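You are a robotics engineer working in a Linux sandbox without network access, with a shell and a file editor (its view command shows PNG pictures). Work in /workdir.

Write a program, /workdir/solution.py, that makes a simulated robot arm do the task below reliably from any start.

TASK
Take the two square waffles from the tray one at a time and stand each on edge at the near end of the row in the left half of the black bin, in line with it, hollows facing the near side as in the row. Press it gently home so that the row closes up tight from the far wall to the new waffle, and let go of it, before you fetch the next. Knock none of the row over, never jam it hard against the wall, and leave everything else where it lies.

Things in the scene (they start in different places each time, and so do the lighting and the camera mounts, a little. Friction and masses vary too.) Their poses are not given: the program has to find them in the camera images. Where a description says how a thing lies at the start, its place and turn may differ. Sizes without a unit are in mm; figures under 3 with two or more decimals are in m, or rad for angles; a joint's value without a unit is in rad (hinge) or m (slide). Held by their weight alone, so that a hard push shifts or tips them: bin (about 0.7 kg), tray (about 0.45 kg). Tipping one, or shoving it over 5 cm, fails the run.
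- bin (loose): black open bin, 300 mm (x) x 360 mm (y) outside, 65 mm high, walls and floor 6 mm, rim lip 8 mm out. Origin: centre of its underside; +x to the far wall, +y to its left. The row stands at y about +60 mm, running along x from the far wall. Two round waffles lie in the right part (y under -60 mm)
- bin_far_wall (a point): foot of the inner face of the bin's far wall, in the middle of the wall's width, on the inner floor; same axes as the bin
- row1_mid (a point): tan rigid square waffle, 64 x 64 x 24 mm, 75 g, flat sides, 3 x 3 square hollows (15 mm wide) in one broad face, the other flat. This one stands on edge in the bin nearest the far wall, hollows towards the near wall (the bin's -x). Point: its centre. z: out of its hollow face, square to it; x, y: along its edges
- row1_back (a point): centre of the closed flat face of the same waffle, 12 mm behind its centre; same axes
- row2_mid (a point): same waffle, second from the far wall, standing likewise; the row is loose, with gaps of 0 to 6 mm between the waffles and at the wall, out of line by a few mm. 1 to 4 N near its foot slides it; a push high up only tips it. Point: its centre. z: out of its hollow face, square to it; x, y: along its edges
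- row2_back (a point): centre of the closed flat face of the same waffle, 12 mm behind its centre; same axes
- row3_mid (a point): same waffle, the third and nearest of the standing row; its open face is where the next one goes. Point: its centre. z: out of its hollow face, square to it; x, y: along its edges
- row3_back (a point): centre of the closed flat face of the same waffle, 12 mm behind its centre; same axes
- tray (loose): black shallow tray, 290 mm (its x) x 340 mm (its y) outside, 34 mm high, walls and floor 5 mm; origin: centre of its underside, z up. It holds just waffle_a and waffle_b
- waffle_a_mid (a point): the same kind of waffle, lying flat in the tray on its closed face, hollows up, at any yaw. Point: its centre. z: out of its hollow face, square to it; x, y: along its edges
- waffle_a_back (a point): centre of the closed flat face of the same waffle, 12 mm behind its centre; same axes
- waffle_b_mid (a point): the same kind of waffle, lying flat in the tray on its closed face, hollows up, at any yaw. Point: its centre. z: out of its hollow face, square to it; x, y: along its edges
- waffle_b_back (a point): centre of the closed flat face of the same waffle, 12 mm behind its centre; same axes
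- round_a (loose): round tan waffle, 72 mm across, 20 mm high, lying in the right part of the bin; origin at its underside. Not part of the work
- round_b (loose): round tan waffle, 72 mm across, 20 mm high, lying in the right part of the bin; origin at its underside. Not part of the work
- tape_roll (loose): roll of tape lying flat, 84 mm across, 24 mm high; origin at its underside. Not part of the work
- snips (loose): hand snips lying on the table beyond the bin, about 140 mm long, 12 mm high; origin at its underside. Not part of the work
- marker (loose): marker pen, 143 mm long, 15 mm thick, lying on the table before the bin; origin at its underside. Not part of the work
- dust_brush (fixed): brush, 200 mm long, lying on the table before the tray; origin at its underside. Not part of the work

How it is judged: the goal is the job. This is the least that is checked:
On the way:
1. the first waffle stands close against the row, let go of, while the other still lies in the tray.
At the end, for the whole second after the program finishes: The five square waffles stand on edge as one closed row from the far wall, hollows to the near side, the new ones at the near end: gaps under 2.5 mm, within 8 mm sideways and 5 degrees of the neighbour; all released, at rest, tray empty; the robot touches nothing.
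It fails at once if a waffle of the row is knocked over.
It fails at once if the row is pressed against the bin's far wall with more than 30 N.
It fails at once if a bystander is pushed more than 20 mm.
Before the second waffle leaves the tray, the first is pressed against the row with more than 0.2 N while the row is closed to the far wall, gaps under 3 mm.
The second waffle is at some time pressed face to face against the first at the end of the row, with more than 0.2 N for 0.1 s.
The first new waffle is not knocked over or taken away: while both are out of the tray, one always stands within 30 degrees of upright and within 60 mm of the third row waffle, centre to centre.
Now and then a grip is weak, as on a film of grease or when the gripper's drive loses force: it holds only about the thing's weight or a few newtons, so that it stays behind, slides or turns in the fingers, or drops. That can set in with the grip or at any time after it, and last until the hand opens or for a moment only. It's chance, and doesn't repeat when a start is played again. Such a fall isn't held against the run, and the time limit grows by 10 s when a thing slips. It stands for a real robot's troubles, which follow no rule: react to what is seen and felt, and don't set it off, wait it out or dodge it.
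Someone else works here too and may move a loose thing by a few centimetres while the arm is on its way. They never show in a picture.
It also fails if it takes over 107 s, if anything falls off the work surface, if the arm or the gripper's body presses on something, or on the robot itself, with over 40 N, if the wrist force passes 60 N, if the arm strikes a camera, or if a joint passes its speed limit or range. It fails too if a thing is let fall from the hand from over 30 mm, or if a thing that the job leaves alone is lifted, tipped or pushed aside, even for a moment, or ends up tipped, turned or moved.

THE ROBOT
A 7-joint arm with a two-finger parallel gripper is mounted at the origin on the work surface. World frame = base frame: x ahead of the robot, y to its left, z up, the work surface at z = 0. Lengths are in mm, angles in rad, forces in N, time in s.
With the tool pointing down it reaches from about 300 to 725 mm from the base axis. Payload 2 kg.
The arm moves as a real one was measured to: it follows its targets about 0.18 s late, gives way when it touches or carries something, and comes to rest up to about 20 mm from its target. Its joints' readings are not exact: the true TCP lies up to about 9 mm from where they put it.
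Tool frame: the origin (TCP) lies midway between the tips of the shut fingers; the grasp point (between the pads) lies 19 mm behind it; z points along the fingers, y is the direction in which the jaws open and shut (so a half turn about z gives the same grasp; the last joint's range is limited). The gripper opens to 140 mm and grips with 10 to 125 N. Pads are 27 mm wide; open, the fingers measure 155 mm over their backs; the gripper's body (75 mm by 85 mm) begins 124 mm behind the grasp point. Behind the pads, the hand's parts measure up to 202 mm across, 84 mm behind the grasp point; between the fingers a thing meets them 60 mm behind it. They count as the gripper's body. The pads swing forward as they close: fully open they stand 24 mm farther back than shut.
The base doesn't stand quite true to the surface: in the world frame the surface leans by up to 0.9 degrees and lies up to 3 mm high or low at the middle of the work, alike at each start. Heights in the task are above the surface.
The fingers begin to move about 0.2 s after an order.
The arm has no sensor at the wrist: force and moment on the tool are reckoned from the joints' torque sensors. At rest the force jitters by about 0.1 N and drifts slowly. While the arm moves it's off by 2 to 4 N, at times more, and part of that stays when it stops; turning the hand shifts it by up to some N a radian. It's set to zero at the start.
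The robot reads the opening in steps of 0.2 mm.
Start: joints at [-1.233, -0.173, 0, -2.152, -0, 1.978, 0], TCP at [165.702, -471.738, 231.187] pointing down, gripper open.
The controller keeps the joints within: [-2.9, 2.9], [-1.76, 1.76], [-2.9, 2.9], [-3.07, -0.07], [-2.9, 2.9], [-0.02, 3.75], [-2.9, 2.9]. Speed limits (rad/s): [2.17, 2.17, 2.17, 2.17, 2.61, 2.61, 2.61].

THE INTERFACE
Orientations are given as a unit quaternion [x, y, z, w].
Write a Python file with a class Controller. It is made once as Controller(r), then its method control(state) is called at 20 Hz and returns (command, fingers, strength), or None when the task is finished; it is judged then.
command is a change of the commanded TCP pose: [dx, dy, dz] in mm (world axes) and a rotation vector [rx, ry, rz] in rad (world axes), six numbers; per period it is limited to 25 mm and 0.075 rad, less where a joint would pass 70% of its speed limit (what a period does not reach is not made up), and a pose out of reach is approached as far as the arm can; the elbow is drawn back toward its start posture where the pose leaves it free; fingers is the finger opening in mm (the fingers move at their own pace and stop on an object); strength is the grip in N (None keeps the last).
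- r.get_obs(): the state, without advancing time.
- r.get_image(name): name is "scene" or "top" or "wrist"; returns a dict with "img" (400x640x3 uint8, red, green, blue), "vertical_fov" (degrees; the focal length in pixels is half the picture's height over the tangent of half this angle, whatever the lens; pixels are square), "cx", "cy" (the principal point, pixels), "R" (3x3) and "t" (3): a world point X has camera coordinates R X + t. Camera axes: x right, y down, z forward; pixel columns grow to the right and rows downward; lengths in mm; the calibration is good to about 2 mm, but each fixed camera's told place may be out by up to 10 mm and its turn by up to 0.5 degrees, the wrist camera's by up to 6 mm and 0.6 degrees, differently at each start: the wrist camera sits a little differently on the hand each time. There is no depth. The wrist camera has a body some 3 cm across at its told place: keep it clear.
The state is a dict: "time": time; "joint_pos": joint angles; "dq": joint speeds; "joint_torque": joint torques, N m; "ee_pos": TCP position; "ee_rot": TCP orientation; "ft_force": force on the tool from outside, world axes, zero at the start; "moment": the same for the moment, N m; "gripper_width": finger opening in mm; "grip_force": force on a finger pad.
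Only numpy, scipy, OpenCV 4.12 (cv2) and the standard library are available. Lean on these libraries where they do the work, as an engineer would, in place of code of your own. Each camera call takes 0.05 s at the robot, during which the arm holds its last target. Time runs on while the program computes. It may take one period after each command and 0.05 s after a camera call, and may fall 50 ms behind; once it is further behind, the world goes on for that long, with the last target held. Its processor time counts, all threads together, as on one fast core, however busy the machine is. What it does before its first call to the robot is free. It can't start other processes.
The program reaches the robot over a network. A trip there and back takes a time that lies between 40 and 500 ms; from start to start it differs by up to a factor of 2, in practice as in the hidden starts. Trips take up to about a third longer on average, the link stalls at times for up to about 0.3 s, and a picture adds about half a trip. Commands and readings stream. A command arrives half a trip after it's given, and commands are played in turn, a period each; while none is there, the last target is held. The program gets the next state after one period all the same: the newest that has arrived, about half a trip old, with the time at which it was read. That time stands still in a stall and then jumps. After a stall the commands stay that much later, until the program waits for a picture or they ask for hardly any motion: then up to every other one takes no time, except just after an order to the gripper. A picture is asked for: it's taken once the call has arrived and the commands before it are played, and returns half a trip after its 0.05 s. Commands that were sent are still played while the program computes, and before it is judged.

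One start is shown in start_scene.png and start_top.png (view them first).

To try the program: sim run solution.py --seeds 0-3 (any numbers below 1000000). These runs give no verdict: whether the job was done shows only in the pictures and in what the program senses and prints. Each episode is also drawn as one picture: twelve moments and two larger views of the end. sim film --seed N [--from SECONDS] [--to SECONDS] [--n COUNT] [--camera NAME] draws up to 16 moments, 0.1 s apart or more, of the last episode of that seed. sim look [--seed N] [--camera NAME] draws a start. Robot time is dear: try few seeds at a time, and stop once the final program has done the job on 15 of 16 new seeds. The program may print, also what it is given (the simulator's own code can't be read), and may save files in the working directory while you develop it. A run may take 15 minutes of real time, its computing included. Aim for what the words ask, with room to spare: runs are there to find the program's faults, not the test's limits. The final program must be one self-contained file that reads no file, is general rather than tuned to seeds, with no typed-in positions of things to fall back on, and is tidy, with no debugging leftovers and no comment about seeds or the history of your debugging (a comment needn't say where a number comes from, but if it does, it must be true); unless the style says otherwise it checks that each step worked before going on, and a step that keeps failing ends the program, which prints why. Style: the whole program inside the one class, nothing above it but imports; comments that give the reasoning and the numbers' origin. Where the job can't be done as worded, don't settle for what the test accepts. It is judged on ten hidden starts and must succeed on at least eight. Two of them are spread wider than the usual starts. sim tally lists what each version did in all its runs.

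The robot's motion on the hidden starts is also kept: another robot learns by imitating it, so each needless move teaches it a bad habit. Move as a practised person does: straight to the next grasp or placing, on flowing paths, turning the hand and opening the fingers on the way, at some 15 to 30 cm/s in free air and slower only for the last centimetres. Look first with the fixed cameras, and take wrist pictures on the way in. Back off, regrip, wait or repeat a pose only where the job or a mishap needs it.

```bash
cd /workdir; ls -la; sim --help; nproc; python -V
```

View /workdir/start_scene.png

View /workdir/start_top.png

```text
total 680
drwxr-xr-x  3 agent agent   4096 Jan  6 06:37 .
drwxr-xr-x 23 root  root    4096 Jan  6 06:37 ..
drwxr-xr-x  2 agent agent   4096 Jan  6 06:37 pics
-rw-r--r--  1 agent agent 352333 Jan  1  1970 start_scene.png
-rw-r--r--  1 agent agent 325601 Jan  1  1970 start_top.png
usage: sim [-h] {run,look,film,tally} ...

positional arguments:
  {run,look,film,tally}

options:
  -h, --help            show this help message and exit
4
Python 3.13.15
```

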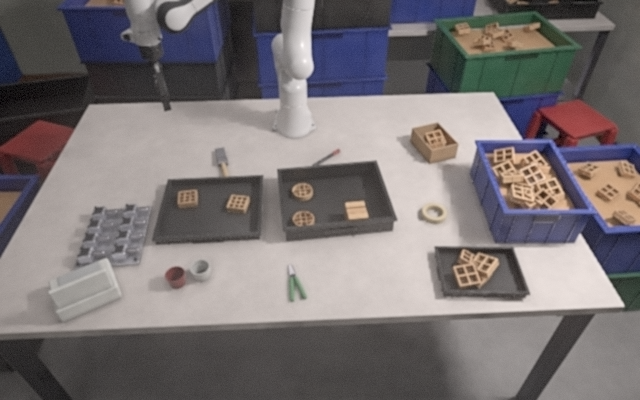

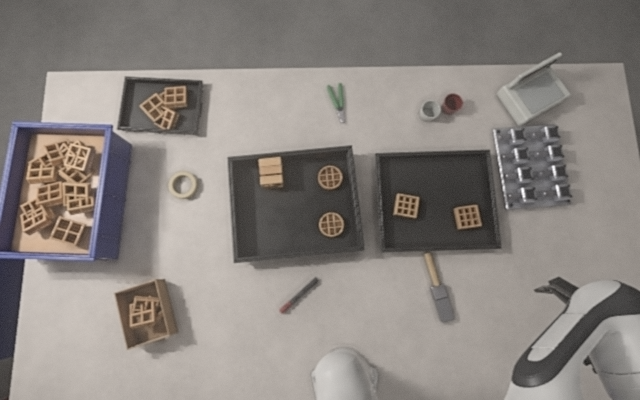

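```bash
cd /workdir; for c in run look film tally; do sim $c -h; done; ls pics; sim look --seed 1 --camera wrist; sim look --seed 1; python -c "import cv2,scipy,numpy;print(cv2.__version__,scipy.__version__,numpy.__version__)"; pip list 2>/dev/null
```

```text
usage: sim run [-h] [--seeds SEEDS] [--film] program

positional arguments:
  program

options:
  -h, --help     show this help message and exit
  --seeds SEEDS
  --film
usage: sim look [-h] [--seed SEED] [--camera CAMERA]

options:
  -h, --help       show this help message and exit
  --seed SEED
  --camera CAMERA
usage: sim film [-h] [--seed SEED] [--from START] [--to STOP] [--n N]
                [--camera CAMERA]

options:
  -h, --help       show this help message and exit
  --seed SEED
  --from START
  --to STOP
  --n N
  --camera CAMERA
usage: sim tally [-h] [program]

positional arguments:
  program

options:
  -h, --help  show this help message and exit
picture: /workdir/pics/look_1.png
picture: /workdir/pics/look_2.png
4.12.0 1.16.1 2.3.5
```

View /workdir/pics/look_1.png

View /workdir/pics/look_2.png

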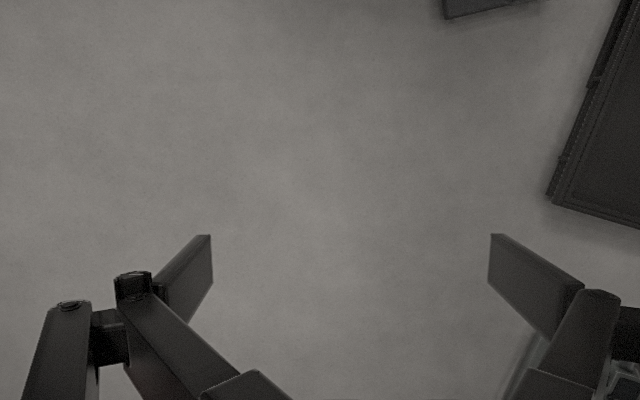

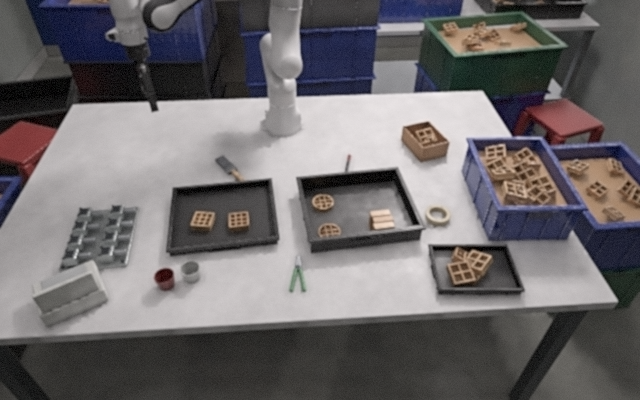

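```bash
cd /workdir; mkdir -p dev data; cat > dev/probe0.py <<'E'
import numpy as np, pickle, time, os
class Controller:
    def __init__(s,r):
        s.r=r
    def control(s,st):
        d={n:s.r.get_image(n) for n in ('top','scene','wrist')}
        d['st']=st
        k=len([f for f in os.listdir('/workdir/data') if f.startswith('start')])
        pickle.dump(d,open('/workdir/data/start_%d_%d.pkl'%(k,os.getpid()),'wb'))
        np.set_printoptions(precision=3,suppress=True)
        print(st, s.r.get_obs()['time'])
        for n in ('top','scene','wrist'): print(n,{k:v for k,v in d[n].items() if k!='img'}, -np.array(d[n]['R']).T@d[n]['t'])
        return None
E
time sim run dev/probe0.py --seeds 0-5; ls data pics
```

```text
seed 0: ran (2.0 s)
  peaks (forces smoothed over 0.04 s; joint_speed as a share of its limit): {'wrist_N': 0.04, 'joint_speed': 0.0}
  printed:
    {'time': 0.0, 'joint_pos': array([-1.233, -0.167,  0.   , -2.151, -0.   ,  1.978,  0.   ]), 'dq': array([-0.003, -0.001, -0.003,  0.   ,  0.001,  0.005,  0.   ]), 'joint_torque': array([  0.218, -26.435,   0.077,  24.387,   0.664,   2.688,  -0.104]), 'ee_pos': array([ 165.631, -471.503,  228.469]), 'ee_rot': array([ 0.816, -0.578, -0.002, -0.002]), 'ft_force': array([0., 0., 0.]), 'moment': array([-0.003, -0.002, -0.004]), 'grip_force': 0.0, 'gripper_width': 140.056} 0.6333
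    top {'vertical_fov': 54.06508183109121, 'cx': 313.8800340735083, 'cy': 200.60393129148272, 'R': array([[-0.01 , -1.   , -0.002],
           [-0.985,  0.01 , -0.174],
           [ 0.174,  0.   , -0.985]]), 't': array([  91.459,  495.86 , 1113.959])} [ 295.389   85.999 1183.426]
    scene {'vertical_fov': 45.70588499715562, 'cx': 317.31929258764643, 'cy': 193.3123417658927, 'R': array([[ 0.051,  0.999,  0.011],
           [ 0.67 , -0.026, -0.742],
           [-0.74 ,  0.045, -0.671]]), 't': array([-132.092, -272.132, 2045.984])} [1703.843   31.852 1171.947]
    wrist {'vertical_fov': 51.82314964595959, 'cx': 317.7990328265889, 'cy': 201.35883499354821, 'R': array([[ 0.944,  0.331,  0.001],
           [ 0.324, -0.924,  0.204],
           [ 0.069, -0.192, -0.979]]), 't': array([  19.281, -514.669,  355.196])} [ 124.132 -413.848  452.483]
seed 1: ran (1.92 s)
  peaks (forces smoothed over 0.04 s; joint_speed as a share of its limit): {'wrist_N': 0.04, 'joint_speed': 0.0}
  printed:
    {'time': 0.0, 'joint_pos': array([-1.233, -0.167,  0.   , -2.151,  0.   ,  1.979, -0.   ]), 'dq': array([-0.003, -0.   ,  0.003,  0.003,  0.002,  0.003,  0.001]), 'joint_torque': array([  0.218, -26.429,   0.08 ,  24.394,   0.669,   2.69 ,  -0.104]), 'ee_pos': array([ 165.633, -471.516,  228.447]), 'ee_rot': array([ 0.816, -0.578, -0.002, -0.002]), 'ft_force': array([0., 0., 0.]), 'moment': array([ 0.004, -0.009,  0.003]), 'grip_force': 0.0, 'gripper_width': 140.056} 0.5667
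    top {'vertical_fov': 54.06508183109121, 'cx': 313.8800340735083, 'cy': 200.60393129148272, 'R': array([[-0.02 , -1.   , -0.011],
           [-0.983,  0.021, -0.182],
           [ 0.183,  0.007, -0.983]]), 't': array([ 116.202,  485.476, 1130.858])} [ 273.129   98.017 1201.591]
    scene {'vertical_fov': 45.70588499715562, 'cx': 317.31929258764643, 'cy': 193.3123417658927, 'R': array([[ 0.071,  0.997,  0.012],
           [ 0.661, -0.038, -0.749],
           [-0.747,  0.061, -0.662]]), 't': array([-146.363, -283.168, 2022.759])} [1707.915   11.758 1129.623]
    wrist {'vertical_fov': 51.82314964595959, 'cx': 317.7990328265889, 'cy': 201.35883499354821, 'R': array([[ 0.944,  0.331,  0.001],
           [ 0.324, -0.924,  0.204],
           [ 0.069, -0.192, -0.979]]), 't': array([  19.282, -514.668,  355.196])} [ 124.13  -413.848  452.483]
seed 2: ran (2.28 s)
  peaks (forces smoothed over 0.04 s; joint_speed as a share of its limit): {'wrist_N': 0.04, 'joint_speed': 0.0}
  printed:
    {'time': 0.0, 'joint_pos': array([-1.233, -0.167,  0.   , -2.151, -0.   ,  1.979,  0.   ]), 'dq': array([ 0.002,  0.001,  0.002, -0.002,  0.001,  0.001,  0.   ]), 'joint_torque': array([  0.218, -26.434,   0.071,  24.387,   0.666,   2.689,  -0.11 ]), 'ee_pos': array([ 165.66 , -471.529,  228.462]), 'ee_rot': array([ 0.816, -0.578, -0.002, -0.001]), 'ft_force': array([0., 0., 0.]), 'moment': array([ 0.001,  0.005, -0.003]), 'grip_force': 0.0, 'gripper_width': 140.056} 0.9
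    top {'vertical_fov': 54.06508183109121, 'cx': 313.8800340735083, 'cy': 200.60393129148272, 'R': array([[ 0.014, -1.   ,  0.023],
           [-0.984, -0.018, -0.179],
           [ 0.18 , -0.02 , -0.984]]), 't': array([  81.044,  502.601, 1141.84 ])} [ 288.169  113.025 1211.263]
    scene {'vertical_fov': 45.70588499715562, 'cx': 317.31929258764643, 'cy': 193.3123417658927, 'R': array([[ 0.053,  0.999, -0.01 ],
           [ 0.668, -0.043, -0.742],
           [-0.742,  0.032, -0.67 ]]), 't': array([-120.213, -292.577, 2048.558])} [1721.674   41.297 1153.593]
    wrist {'vertical_fov': 51.82314964595959, 'cx': 317.7990328265889, 'cy': 201.35883499354821, 'R': array([[ 0.944,  0.331,  0.001],
           [ 0.324, -0.924,  0.204],
           [ 0.069, -0.192, -0.979]]), 't': array([  19.285, -514.668,  355.194])} [ 124.128 -413.849  452.481]
seed 3: ran (2.33 s)
  peaks (forces smoothed over 0.04 s; joint_speed as a share of its limit): {'wrist_N': 0.04, 'joint_speed': 0.0}
  printed:
    {'time': 0.0, 'joint_pos': array([-1.233, -0.167, -0.   , -2.151,  0.   ,  1.979,  0.   ]), 'dq': array([ 0.   ,  0.002, -0.001, -0.001, -0.   , -0.002, -0.   ]), 'joint_torque': array([  0.223, -26.432,   0.074,  24.382,   0.666,   2.692,  -0.102]), 'ee_pos': array([ 165.647, -471.517,  228.46 ]), 'ee_rot': array([ 0.816, -0.578, -0.002, -0.002]), 'ft_force': array([0., 0., 0.]), 'moment': array([-0.003, -0.004, -0.006]), 'grip_force': 0.0, 'gripper_width': 140.056} 0.9417
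    top {'vertical_fov': 54.06508183109121, 'cx': 313.8800340735083, 'cy': 200.60393129148272, 'R': array([[ 0.023, -1.   , -0.008],
           [-0.989, -0.022, -0.148],
           [ 0.148,  0.012, -0.989]]), 't': array([  99.36 ,  478.817, 1152.155])} [ 300.733   96.475 1211.136]
    scene {'vertical_fov': 45.70588499715562, 'cx': 317.31929258764643, 'cy': 193.3123417658927, 'R': array([[ 0.051,  0.999, -0.004],
           [ 0.671, -0.037, -0.741],
           [-0.74 ,  0.035, -0.672]]), 't': array([-110.768, -298.281, 2049.331])} [1722.216   26.754 1155.099]
    wrist {'vertical_fov': 51.82314964595959, 'cx': 317.7990328265889, 'cy': 201.35883499354821, 'R': array([[ 0.944,  0.331,  0.001],
           [ 0.324, -0.924,  0.204],
           [ 0.069, -0.192, -0.979]]), 't': array([  19.282, -514.668,  355.196])} [ 124.131 -413.848  452.483]
seed 4: ran (2.05 s)
  peaks (forces smoothed over 0.04 s; joint_speed as a share of its limit): {'wrist_N': 0.04, 'joint_speed': 0.0}
  printed:
    {'time': 0.0, 'joint_pos': array([-1.233, -0.167,  0.   , -2.151,  0.   ,  1.979, -0.   ]), 'dq': array([-0.001, -0.001, -0.002,  0.001,  0.001, -0.   , -0.   ]), 'joint_torque': array([  0.22 , -26.439,   0.072,  24.388,   0.663,   2.696,  -0.111]), 'ee_pos': array([ 165.648, -471.526,  228.469]), 'ee_rot': array([ 0.816, -0.578, -0.002, -0.002]), 'ft_force': array([0., 0., 0.]), 'moment': array([ 0.01 , -0.007,  0.011]), 'grip_force': 0.0, 'gripper_width': 140.056} 0.6917
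    top {'vertical_fov': 54.06508183109121, 'cx': 313.8800340735083, 'cy': 200.60393129148272, 'R': array([[ 0.009, -1.   , -0.018],
           [-0.983, -0.006, -0.184],
           [ 0.183,  0.019, -0.983]]), 't': array([ 103.105,  491.709, 1130.46 ])} [ 275.022   84.328 1203.163]
    scene {'vertical_fov': 45.70588499715562, 'cx': 317.31929258764643, 'cy': 193.3123417658927, 'R': array([[ 0.056,  0.998, -0.005],
           [ 0.655, -0.04 , -0.755],
           [-0.754,  0.039, -0.656]]), 't': array([-141.116, -250.286, 2053.76 ])} [1719.393   50.614 1158.28 ]
    wrist {'vertical_fov': 51.82314964595959, 'cx': 317.7990328265889, 'cy': 201.35883499354821, 'R': array([[ 0.944,  0.331,  0.001],
           [ 0.324, -0.924,  0.204],
           [ 0.069, -0.192, -0.979]]), 't': array([  19.282, -514.669,  355.196])} [ 124.131 -413.849  452.483]
seed 5: ran (2.53 s)
  peaks (forces smoothed over 0.04 s; joint_speed as a share of its limit): {'wrist_N': 0.04, 'joint_speed': 0.0}
  printed:
    {'time': 0.0, 'joint_pos': array([-1.233, -0.167,  0.   , -2.151,  0.   ,  1.978, -0.   ]), 'dq': array([-0.002, -0.003,  0.001,  0.   ,  0.001, -0.004, -0.002]), 'joint_torque': array([  0.222, -26.44 ,   0.077,  24.379,   0.662,   2.687,  -0.101]), 'ee_pos': array([ 165.635, -471.486,  228.447]), 'ee_rot': array([ 0.816, -0.578, -0.002, -0.002]), 'ft_force': array([0., 0., 0.]), 'moment': array([-0.001,  0.002,  0.004]), 'grip_force': 0.0, 'gripper_width': 140.056} 1.125
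    top {'vertical_fov': 54.06508183109121, 'cx': 313.8800340735083, 'cy': 200.60393129148272, 'R': array([[-0.019, -1.   ,  0.013],
           [-0.985,  0.016, -0.171],
           [ 0.171, -0.016, -0.985]]), 't': array([  98.252,  482.958, 1127.38 ])} [ 285.057  108.589 1191.99 ]
    scene {'vertical_fov': 45.70588499715562, 'cx': 317.31929258764643, 'cy': 193.3123417658927, 'R': array([[ 0.038,  0.999,  0.017],
           [ 0.668, -0.013, -0.744],
           [-0.743,  0.04 , -0.668]]), 't': array([-107.625, -282.399, 2043.582])} [1711.914   22.232 1156.035]
    wrist {'vertical_fov': 51.82314964595959, 'cx': 317.7990328265889, 'cy': 201.35883499354821, 'R': array([[ 0.944,  0.331,  0.001],
           [ 0.324, -0.924,  0.204],
           [ 0.069, -0.192, -0.979]]), 't': array([  19.284, -514.668,  355.195])} [ 124.129 -413.848  452.482]
6 run
data:
start_0_993.pkl
start_1_991.pkl
start_2_990.pkl
start_3_992.pkl
start_4_1372.pkl
start_5_1537.pkl

pics:
look_1.png
look_2.png

real	0m23.105s
user	0m0.036s
sys	0m0.104s
```

```bash
cd /workdir; cat > dev/v0.py <<'E'
import pickle,glob,cv2,numpy as np
from scipy.spatial.transform import Rotation as Ro
np.set_printoptions(precision=4,suppress=True)
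fs=sorted(glob.glob('data/start*'))
T=[];W=[]
for f in fs:
    d=pickle.load(open(f,'rb'))
    T.append(cv2.resize(d['top']['img'][110:310,190:550],None,fx=2.5,fy=2.5,interpolation=cv2.INTER_CUBIC))
    W.append(d['wrist']['img'])
    Re=Ro.from_quat(d['st']['ee_rot']).as_matrix();w=d['wrist']
    print(Re.T@(-w['R'].T@w['t']-d['st']['ee_pos']));print(w['R']@Re)
g=lambda L:np.vstack([np.hstack(L[i:i+2]) for i in (0,2,4)])[...,::-1]
cv2.imwrite('pics/a.png',g(T));cv2.imwrite('pics/b.png',g(W))
E
python dev/v0.py
```

View /workdir/pics/a.png

View /workdir/pics/b.png

```text
[ -69.3392   20.0425 -223.6742]
[[ 0.0005 -1.     -0.0012]
 [ 0.978   0.0007 -0.2087]
 [ 0.2087 -0.0011  0.978 ]]
[ -69.3303   20.0504 -223.6511]
[[ 0.0004 -1.     -0.0013]
 [ 0.978   0.0007 -0.2087]
 [ 0.2087 -0.0011  0.978 ]]
[ -69.3498   20.0699 -223.6607]
[[ 0.0005 -1.     -0.0013]
 [ 0.978   0.0008 -0.2086]
 [ 0.2086 -0.0011  0.978 ]]
[ -69.341    20.0492 -223.6637]
[[ 0.0004 -1.     -0.0012]
 [ 0.978   0.0006 -0.2086]
 [ 0.2086 -0.0011  0.978 ]]
[ -69.3479   20.0486 -223.655 ]
[[ 0.0005 -1.     -0.0012]
 [ 0.978   0.0008 -0.2086]
 [ 0.2086 -0.0011  0.978 ]]
[ -69.3248   20.0498 -223.6702]
[[ 0.0005 -1.     -0.0012]
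 [ 0.978   0.0008 -0.2087]
 [ 0.2087 -0.0011  0.978 ]]
```

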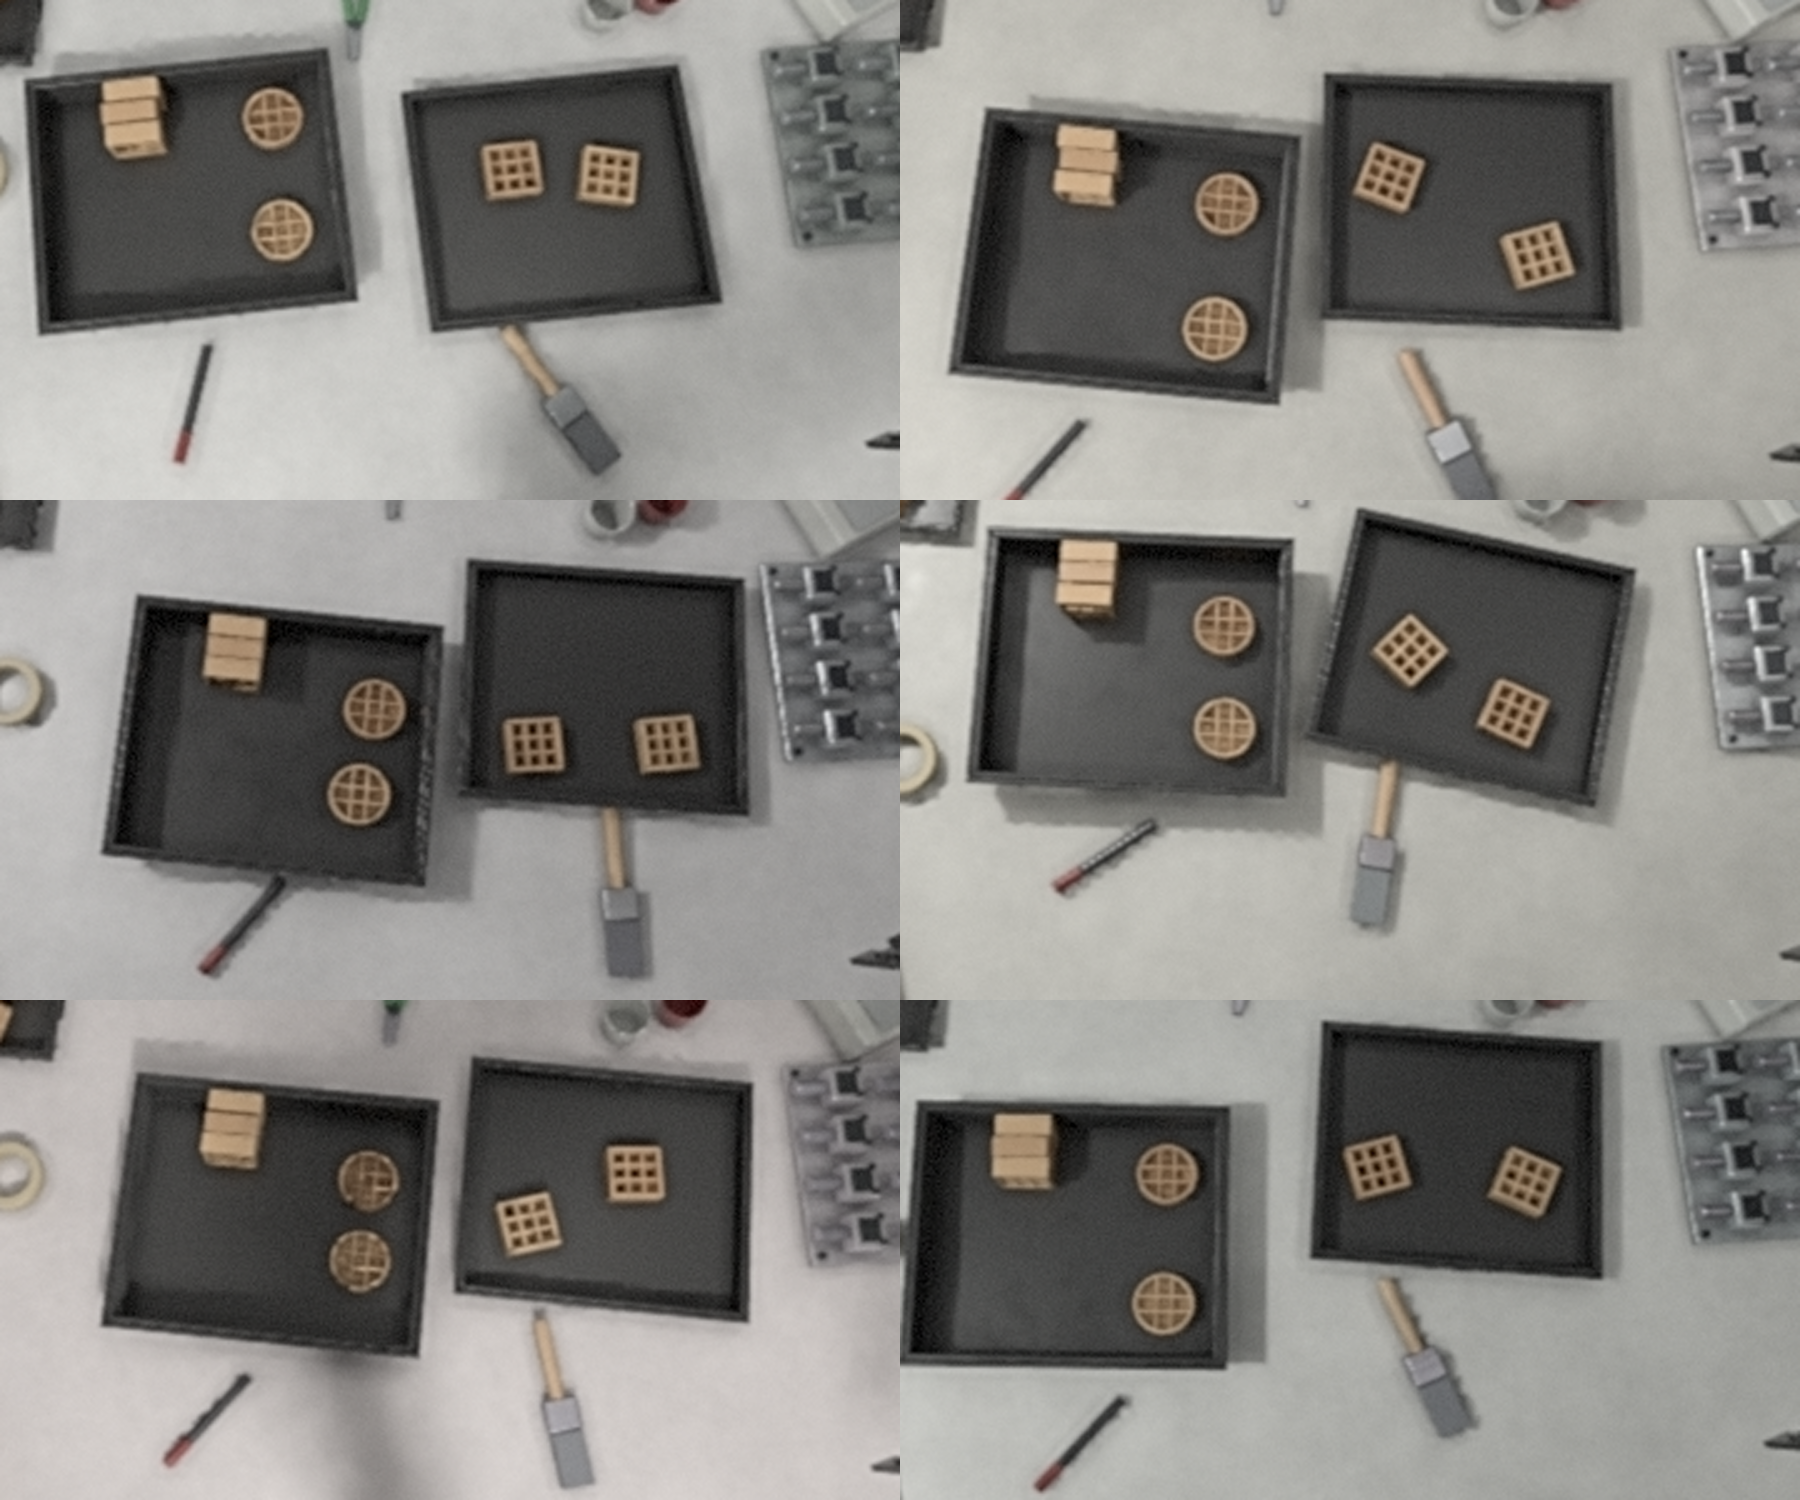

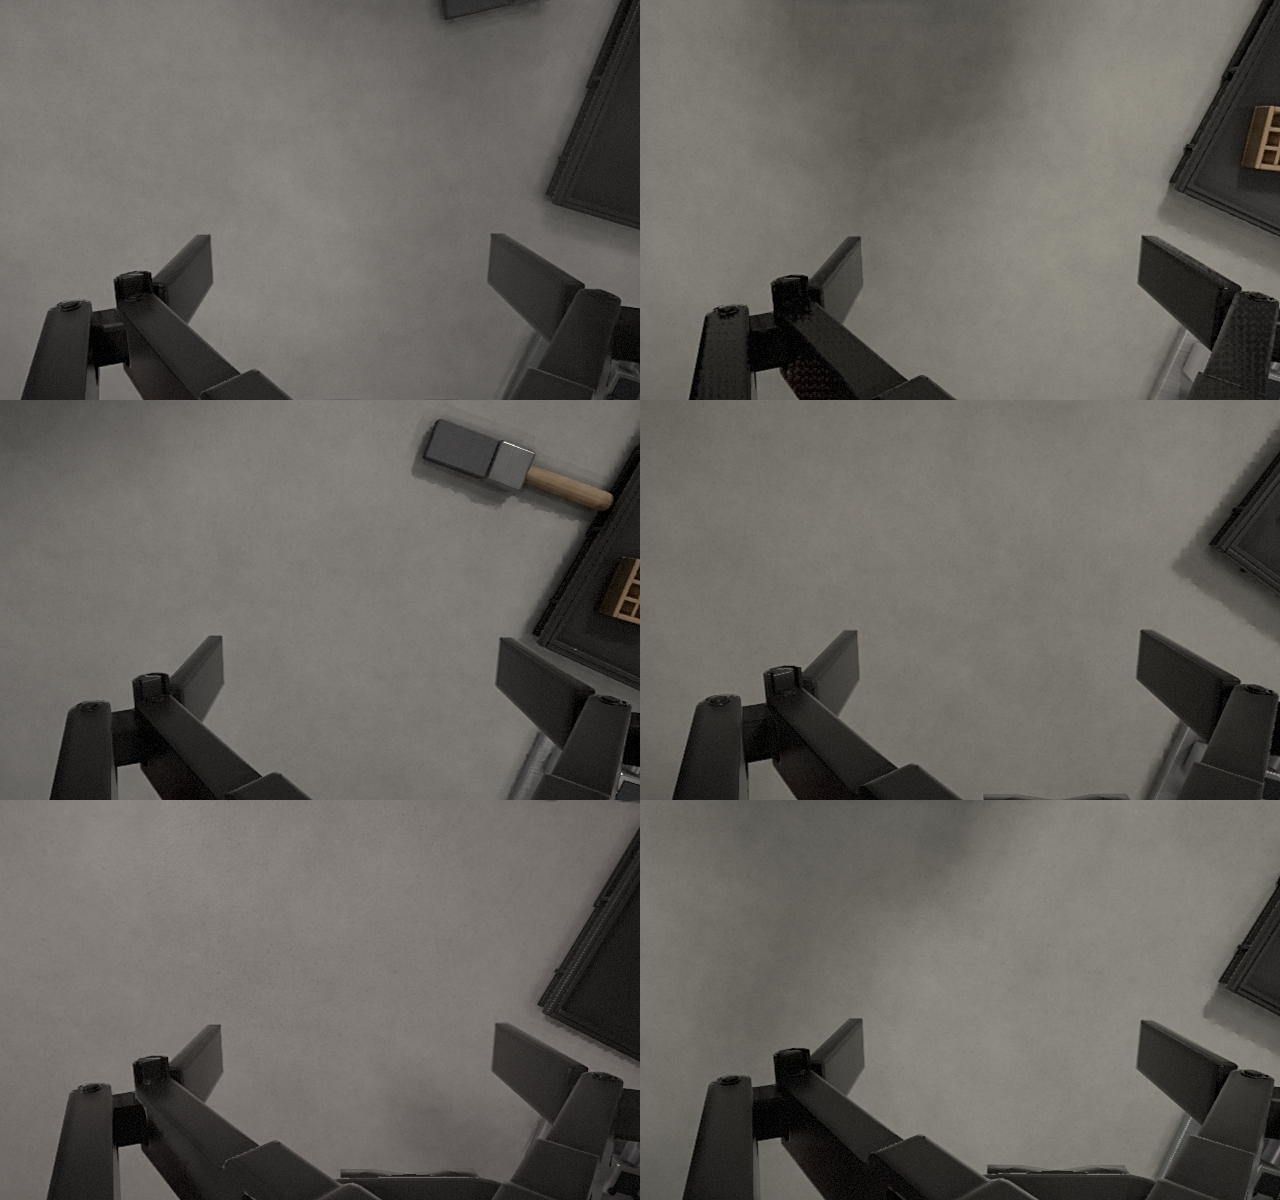

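```bash
cd /workdir; cat > dev/kin.py <<'E'
import numpy as np
from scipy.spatial.transform import Rotation as Ro
np.set_printoptions(precision=3,suppress=True,linewidth=160)
DH=[(0,333,0),(0,0,-1),(0,316,1),(82.5,0,1),(-82.5,384,-1),(0,0,1),(88,0,1)]
def fk(q,L=0,yaw=0):
    T=np.eye(4);F=[]
    for (a,d,s),t in zip(DH,q):
        ca,sa=(1,0) if s==0 else (0,s);c,n=np.cos(t),np.sin(t)
        T=T@np.array([[c,-n,0,a],[n*ca,c*ca,-sa,-sa*d],[n*sa,c*sa,ca,ca*d],[0,0,0,1]]);F.append(T)
    E=np.eye(4);E[2,3]=L;E[:3,:3]=Ro.from_rotvec([0,0,yaw]).as_matrix()
    return T@E,F
if __name__=='__main__':
    import pickle,glob
    for f in glob.glob('data/start*')[:3]:
        st=pickle.load(open(f,'rb'))['st'];T,_=fk(st['joint_pos'])
        print(T[:3,:3].T@(st['ee_pos']-T[:3,3]),Ro.from_matrix(T[:3,:3].T@Ro.from_quat(st['ee_rot']).as_matrix()).as_rotvec())
E
python dev/kin.py
```

```text
[  0.     -0.    350.866] [ 0. -0. -0.]
[  0.     -0.    350.866] [ 0.  0. -0.]
[  0.     -0.    350.866] [ 0.  0. -0.]
```

```bash
cd /workdir; cat > dev/ik.py <<'E'
from kin import *
q0=np.array([-1.233,-0.173,0,-2.152,0,1.978,0])
lo=np.array([-2.9,-1.76,-2.9,-3.07,-2.9,-.02,-2.9]);hi=np.array([2.9,1.76,2.9,-.07,2.9,3.75,2.9])
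def track(q,p,R,n=40):
    T,_=fk(q,350.866);p0=T[:3,3];R0=T[:3,:3];rv=Ro.from_matrix(R@R0.T).as_rotvec();Q=[]
    for i in range(n+5):
        s=min(1,(i+1)/n);T,F=fk(q,350.866)
        e=np.r_[(p0+s*(p-p0)-T[:3,3])/1000,Ro.from_matrix(Ro.from_rotvec(s*rv).as_matrix()@R0@T[:3,:3].T).as_rotvec()]
        J=np.array([np.r_[np.cross(f[:3,2],T[:3,3]-f[:3,3])/1000,f[:3,2]] for f in F]).T
        Ji=J.T@np.linalg.inv(J@J.T+1e-4*np.eye(6))
        q=np.clip(q+Ji@e+(np.eye(7)-Ji@J)@(q0-q)*.1,lo,hi);Q.append(q)
    return q,np.linalg.norm(e[:3])*1000
def tool(az,tilt):
    # hand leans toward azimuth az; camera on upper side (tool x on the lower side)
    h=np.array([np.cos(az),np.sin(az),0]);z=-(h*np.sin(tilt)+np.array([0,0,np.cos(tilt)]));x=h*np.cos(tilt)-np.array([0,0,np.sin(tilt)])
    return np.c_[x,np.cross(z,x),z]
if __name__=='__main__':
  for a in (35,45):
    for p in ([450,-250,20],[560,-300,20],[620,-380,20]):
        for az in (-135,-90,-45,0,45,90,135):
            q,e=track(q0,np.array(p),tool(np.radians(az),np.radians(a)))
            Rp=tool(0,-np.radians(90-a));q2,e2=track(q,np.array([570,130,40]),Rp)
            print(a,p,az,q,round(e),q2,round(e2))
E
cd dev; python ik.py
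```

```text
35 [450, -250, 20] -135 [-1.022  0.24   0.214 -2.343  0.851  2.357  0.858] 0 [ 0.421  0.116 -0.12  -2.604  2.9    2.664 -2.9  ] 63
35 [450, -250, 20] -90 [-0.946  0.539  0.199 -1.832  0.351  1.905  0.624] 0 [ 2.061  1.351 -1.209 -2.576  2.74   2.638 -1.228] 0
35 [450, -250, 20] -45 [-0.745  0.759  0.211 -1.432 -0.008  1.582  0.242] 0 [ 0.283  0.42   0.272 -2.856  0.552  3.75  -0.034] 186
35 [450, -250, 20] 0 [-0.566  0.722  0.253 -1.504 -0.35   1.603 -0.203] 0 [ 0.296  0.42   0.259 -2.855  0.55   3.75  -0.029] 185
35 [450, -250, 20] 45 [-0.557  0.48   0.376 -1.96  -0.713  1.912 -0.554] 0 [-1.216  0.801  1.336 -2.703 -2.62   2.158  2.168] 0
35 [450, -250, 20] 90 [-0.705  0.18   0.467 -2.454 -1.164  2.4   -0.842] 0 [-1.277  0.978  1.339 -2.721 -2.652  2.073  2.02 ] 0
35 [450, -250, 20] 135 [ 0.534  0.239 -0.801 -2.356  2.9    3.316  0.562] 82 [-0.685  0.175  0.978 -2.746  2.9    2.407  2.812] 122
35 [560, -300, 20] -135 [-0.943  0.499  0.216 -1.954  0.727  2.32   1.064] 0 [ 2.054  1.336 -1.21  -2.574  2.747  2.644 -1.249] 0
35 [560, -300, 20] -90 [-0.851  0.904  0.193 -1.205  0.305  1.682  0.772] 0 [ 0.304  0.42   0.25  -2.855  0.549  3.75  -0.025] 184
35 [560, -300, 20] -45 [-0.629  1.107  0.134 -0.771  0.015  1.28   0.264] 119 [ 0.323  0.42   0.231 -2.854  0.547  3.75  -0.018] 183
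35 [560, -300, 20] 0 [-0.343  1.71  -0.089 -0.07  -0.168  0.85  -0.473] 38 [-2.9   -1.76   2.9   -0.07   2.9    3.75   2.428] 337
35 [560, -300, 20] 45 [-0.402  0.792  0.228 -1.408 -0.677  1.751 -0.721] 0 [ 0.602  0.437 -0.055 -2.844  0.502  3.75   0.102] 165
35 [560, -300, 20] 90 [-0.602  0.447  0.359 -2.059 -1.123  2.304 -0.994] 0 [-1.276  0.975  1.339 -2.721 -2.652  2.074  2.022] 0
35 [560, -300, 20] 135 [ 0.272  0.504 -0.523 -2.097  2.29   3.291  1.47 ] 0 [-0.485  0.144  0.788 -2.732  2.9    2.432  2.856] 114
35 [620, -380, 20] -135 [-0.924  0.762  0.178 -1.506  0.601  2.163  1.195] 0 [ 0.326  0.42   0.228 -2.854  0.546  3.75  -0.016] 183
35 [620, -380, 20] -90 [-0.893  1.054  0.253 -0.939  0.185  1.564  0.831] 102 [ 0.309  0.42   0.246 -2.855  0.549  3.75  -0.024] 184
35 [620, -380, 20] -45 [-0.364  1.286  1.236 -1.589  2.9    3.75   2.9  ] 616 [-0.596  0.158  0.894 -2.74   2.9    2.419  2.836] 119
35 [620, -380, 20] 0 [-1.214  1.76  -0.089 -0.07   0.108 -0.02  -0.373] 95 [-2.9   -0.116 -2.9   -2.611 -2.62   2.594 -2.9  ] 104
35 [620, -380, 20] 45 [-0.314  1.182  0.03  -0.706 -0.559  1.569 -0.993] 1 [ 0.395  0.422  0.158 -2.851  0.537  3.75   0.011] 178
35 [620, -380, 20] 90 [-0.575  0.629  0.255 -1.755 -1.063  2.301 -1.182] 0 [ 0.375  0.421  0.178 -2.852  0.541  3.75   0.003] 180
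35 [620, -380, 20] 135 [ 0.113  0.612 -0.482 -2.074  1.154  3.189  2.544] 0 [-0.458  0.141  0.762 -2.731  2.9    2.435  2.861] 114
45 [450, -250, 20] -135 [-1.105  0.329  0.195 -2.291  0.959  2.214  0.685] 0 [ 1.867  0.917 -1.266 -2.495  2.457  2.798 -1.414] 0
45 [450, -250, 20] -90 [-0.992  0.699  0.196 -1.64   0.393  1.712  0.587] 0 [ 0.069  0.361  0.437 -2.72   0.649  3.75  -0.247] 66
45 [450, -250, 20] -45 [-0.703  1.03   0.176 -1.013  0.016  1.266  0.234] 0 [ 0.469  0.334  0.012 -2.736  0.524  3.75  -0.058] 40
45 [450, -250, 20] 0 [-0.448  0.952  0.174 -1.156 -0.355  1.331 -0.235] 0 [-0.849  0.259  1.056 -2.526 -2.385  2.707  2.406] 1
45 [450, -250, 20] 45 [-0.418  0.61   0.319 -1.815 -0.771  1.727 -0.491] 0 [-0.969  0.32   1.167 -2.539 -2.362  2.661  2.332] 1
45 [450, -250, 20] 90 [-0.597  0.258  0.476 -2.434 -1.319  2.208 -0.623] 0 [-1.113  0.455  1.295 -2.564 -2.329  2.565  2.196] 1
45 [450, -250, 20] 135 [-0.972  0.019  0.546 -2.761  2.9    2.679 -0.307] 67 [ 1.599  0.507 -1.17  -2.408  2.9    2.969 -2.393] 18
45 [560, -300, 20] -135 [-1.044  0.572  0.243 -1.915  0.863  2.213  0.894] 0 [ 1.882  0.949 -1.272 -2.503  2.437  2.777 -1.368] 0
45 [560, -300, 20] -90 [-0.891  1.163  0.231 -0.82   0.345  1.415  0.789] 0 [ 0.129  0.354  0.374 -2.722  0.632  3.75  -0.219] 61
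45 [560, -300, 20] -45 [-1.035  0.311  0.413 -2.114  0.038  1.607  0.755] 315 [-1.712 -0.61   2.043 -2.769 -0.191  3.75   0.809] 16
45 [560, -300, 20] 0 [-0.298  1.272 -0.145 -0.624 -0.067  1.157 -0.402] 198 [-0.576  0.187  0.795 -2.507 -2.428  2.766  2.518] 0
45 [560, -300, 20] 45 [-0.26   0.944  0.14  -1.202 -0.717  1.575 -0.716] 0 [-0.886  0.275  1.09  -2.529 -2.378  2.695  2.386] 1
45 [560, -300, 20] 90 [-0.485  0.493  0.326 -2.055 -1.288  2.17  -0.797] 0 [-1.088  0.423  1.273 -2.559 -2.335  2.587  2.225] 1
45 [560, -300, 20] 135 [ 0.671  0.664 -0.968 -2.186  2.9    3.056  0.932] 9 [ 0.836  0.174 -0.578 -2.443  2.9    2.909  2.867] 7
45 [620, -380, 20] -135 [-1.028  0.837  0.232 -1.462  0.718  2.083  1.063] 0 [ 1.868  0.918 -1.266 -2.495  2.456  2.798 -1.413] 0
45 [620, -380, 20] -90 [-1.142  0.823  0.499 -1.294  0.297  1.483  0.815] 585 [ 0.049  0.364  0.459 -2.719  0.654  3.75  -0.257] 68
45 [620, -380, 20] -45 [-1.265  0.386 -0.07  -1.437  2.9    1.618  2.9  ] 386 [-1.795 -0.305  2.123 -2.426  2.9    2.938  2.9  ] 9
45 [620, -380, 20] 0 [ 2.9    1.76  -2.9   -2.6   -2.9    3.75   1.449] 955 [ 1.022  0.387 -0.59  -2.763  0.275  3.75   0.266] 15
45 [620, -380, 20] 45 [-0.144  1.251 -0.303 -0.683 -0.377  1.517 -1.006] 26 [-0.853  0.261  1.059 -2.526 -2.385  2.706  2.404] 1
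45 [620, -380, 20] 90 [-0.463  0.655  0.201 -1.773 -1.248  2.219 -0.974] 0 [-1.083  0.417  1.269 -2.558 -2.336  2.591  2.231] 1
45 [620, -380, 20] 135 [ 0.263  0.727 -0.698 -1.874  2.771  3.136  1.017] 0 [ 0.765  0.165 -0.511 -2.449  2.9    2.9    2.84 ] 5
```

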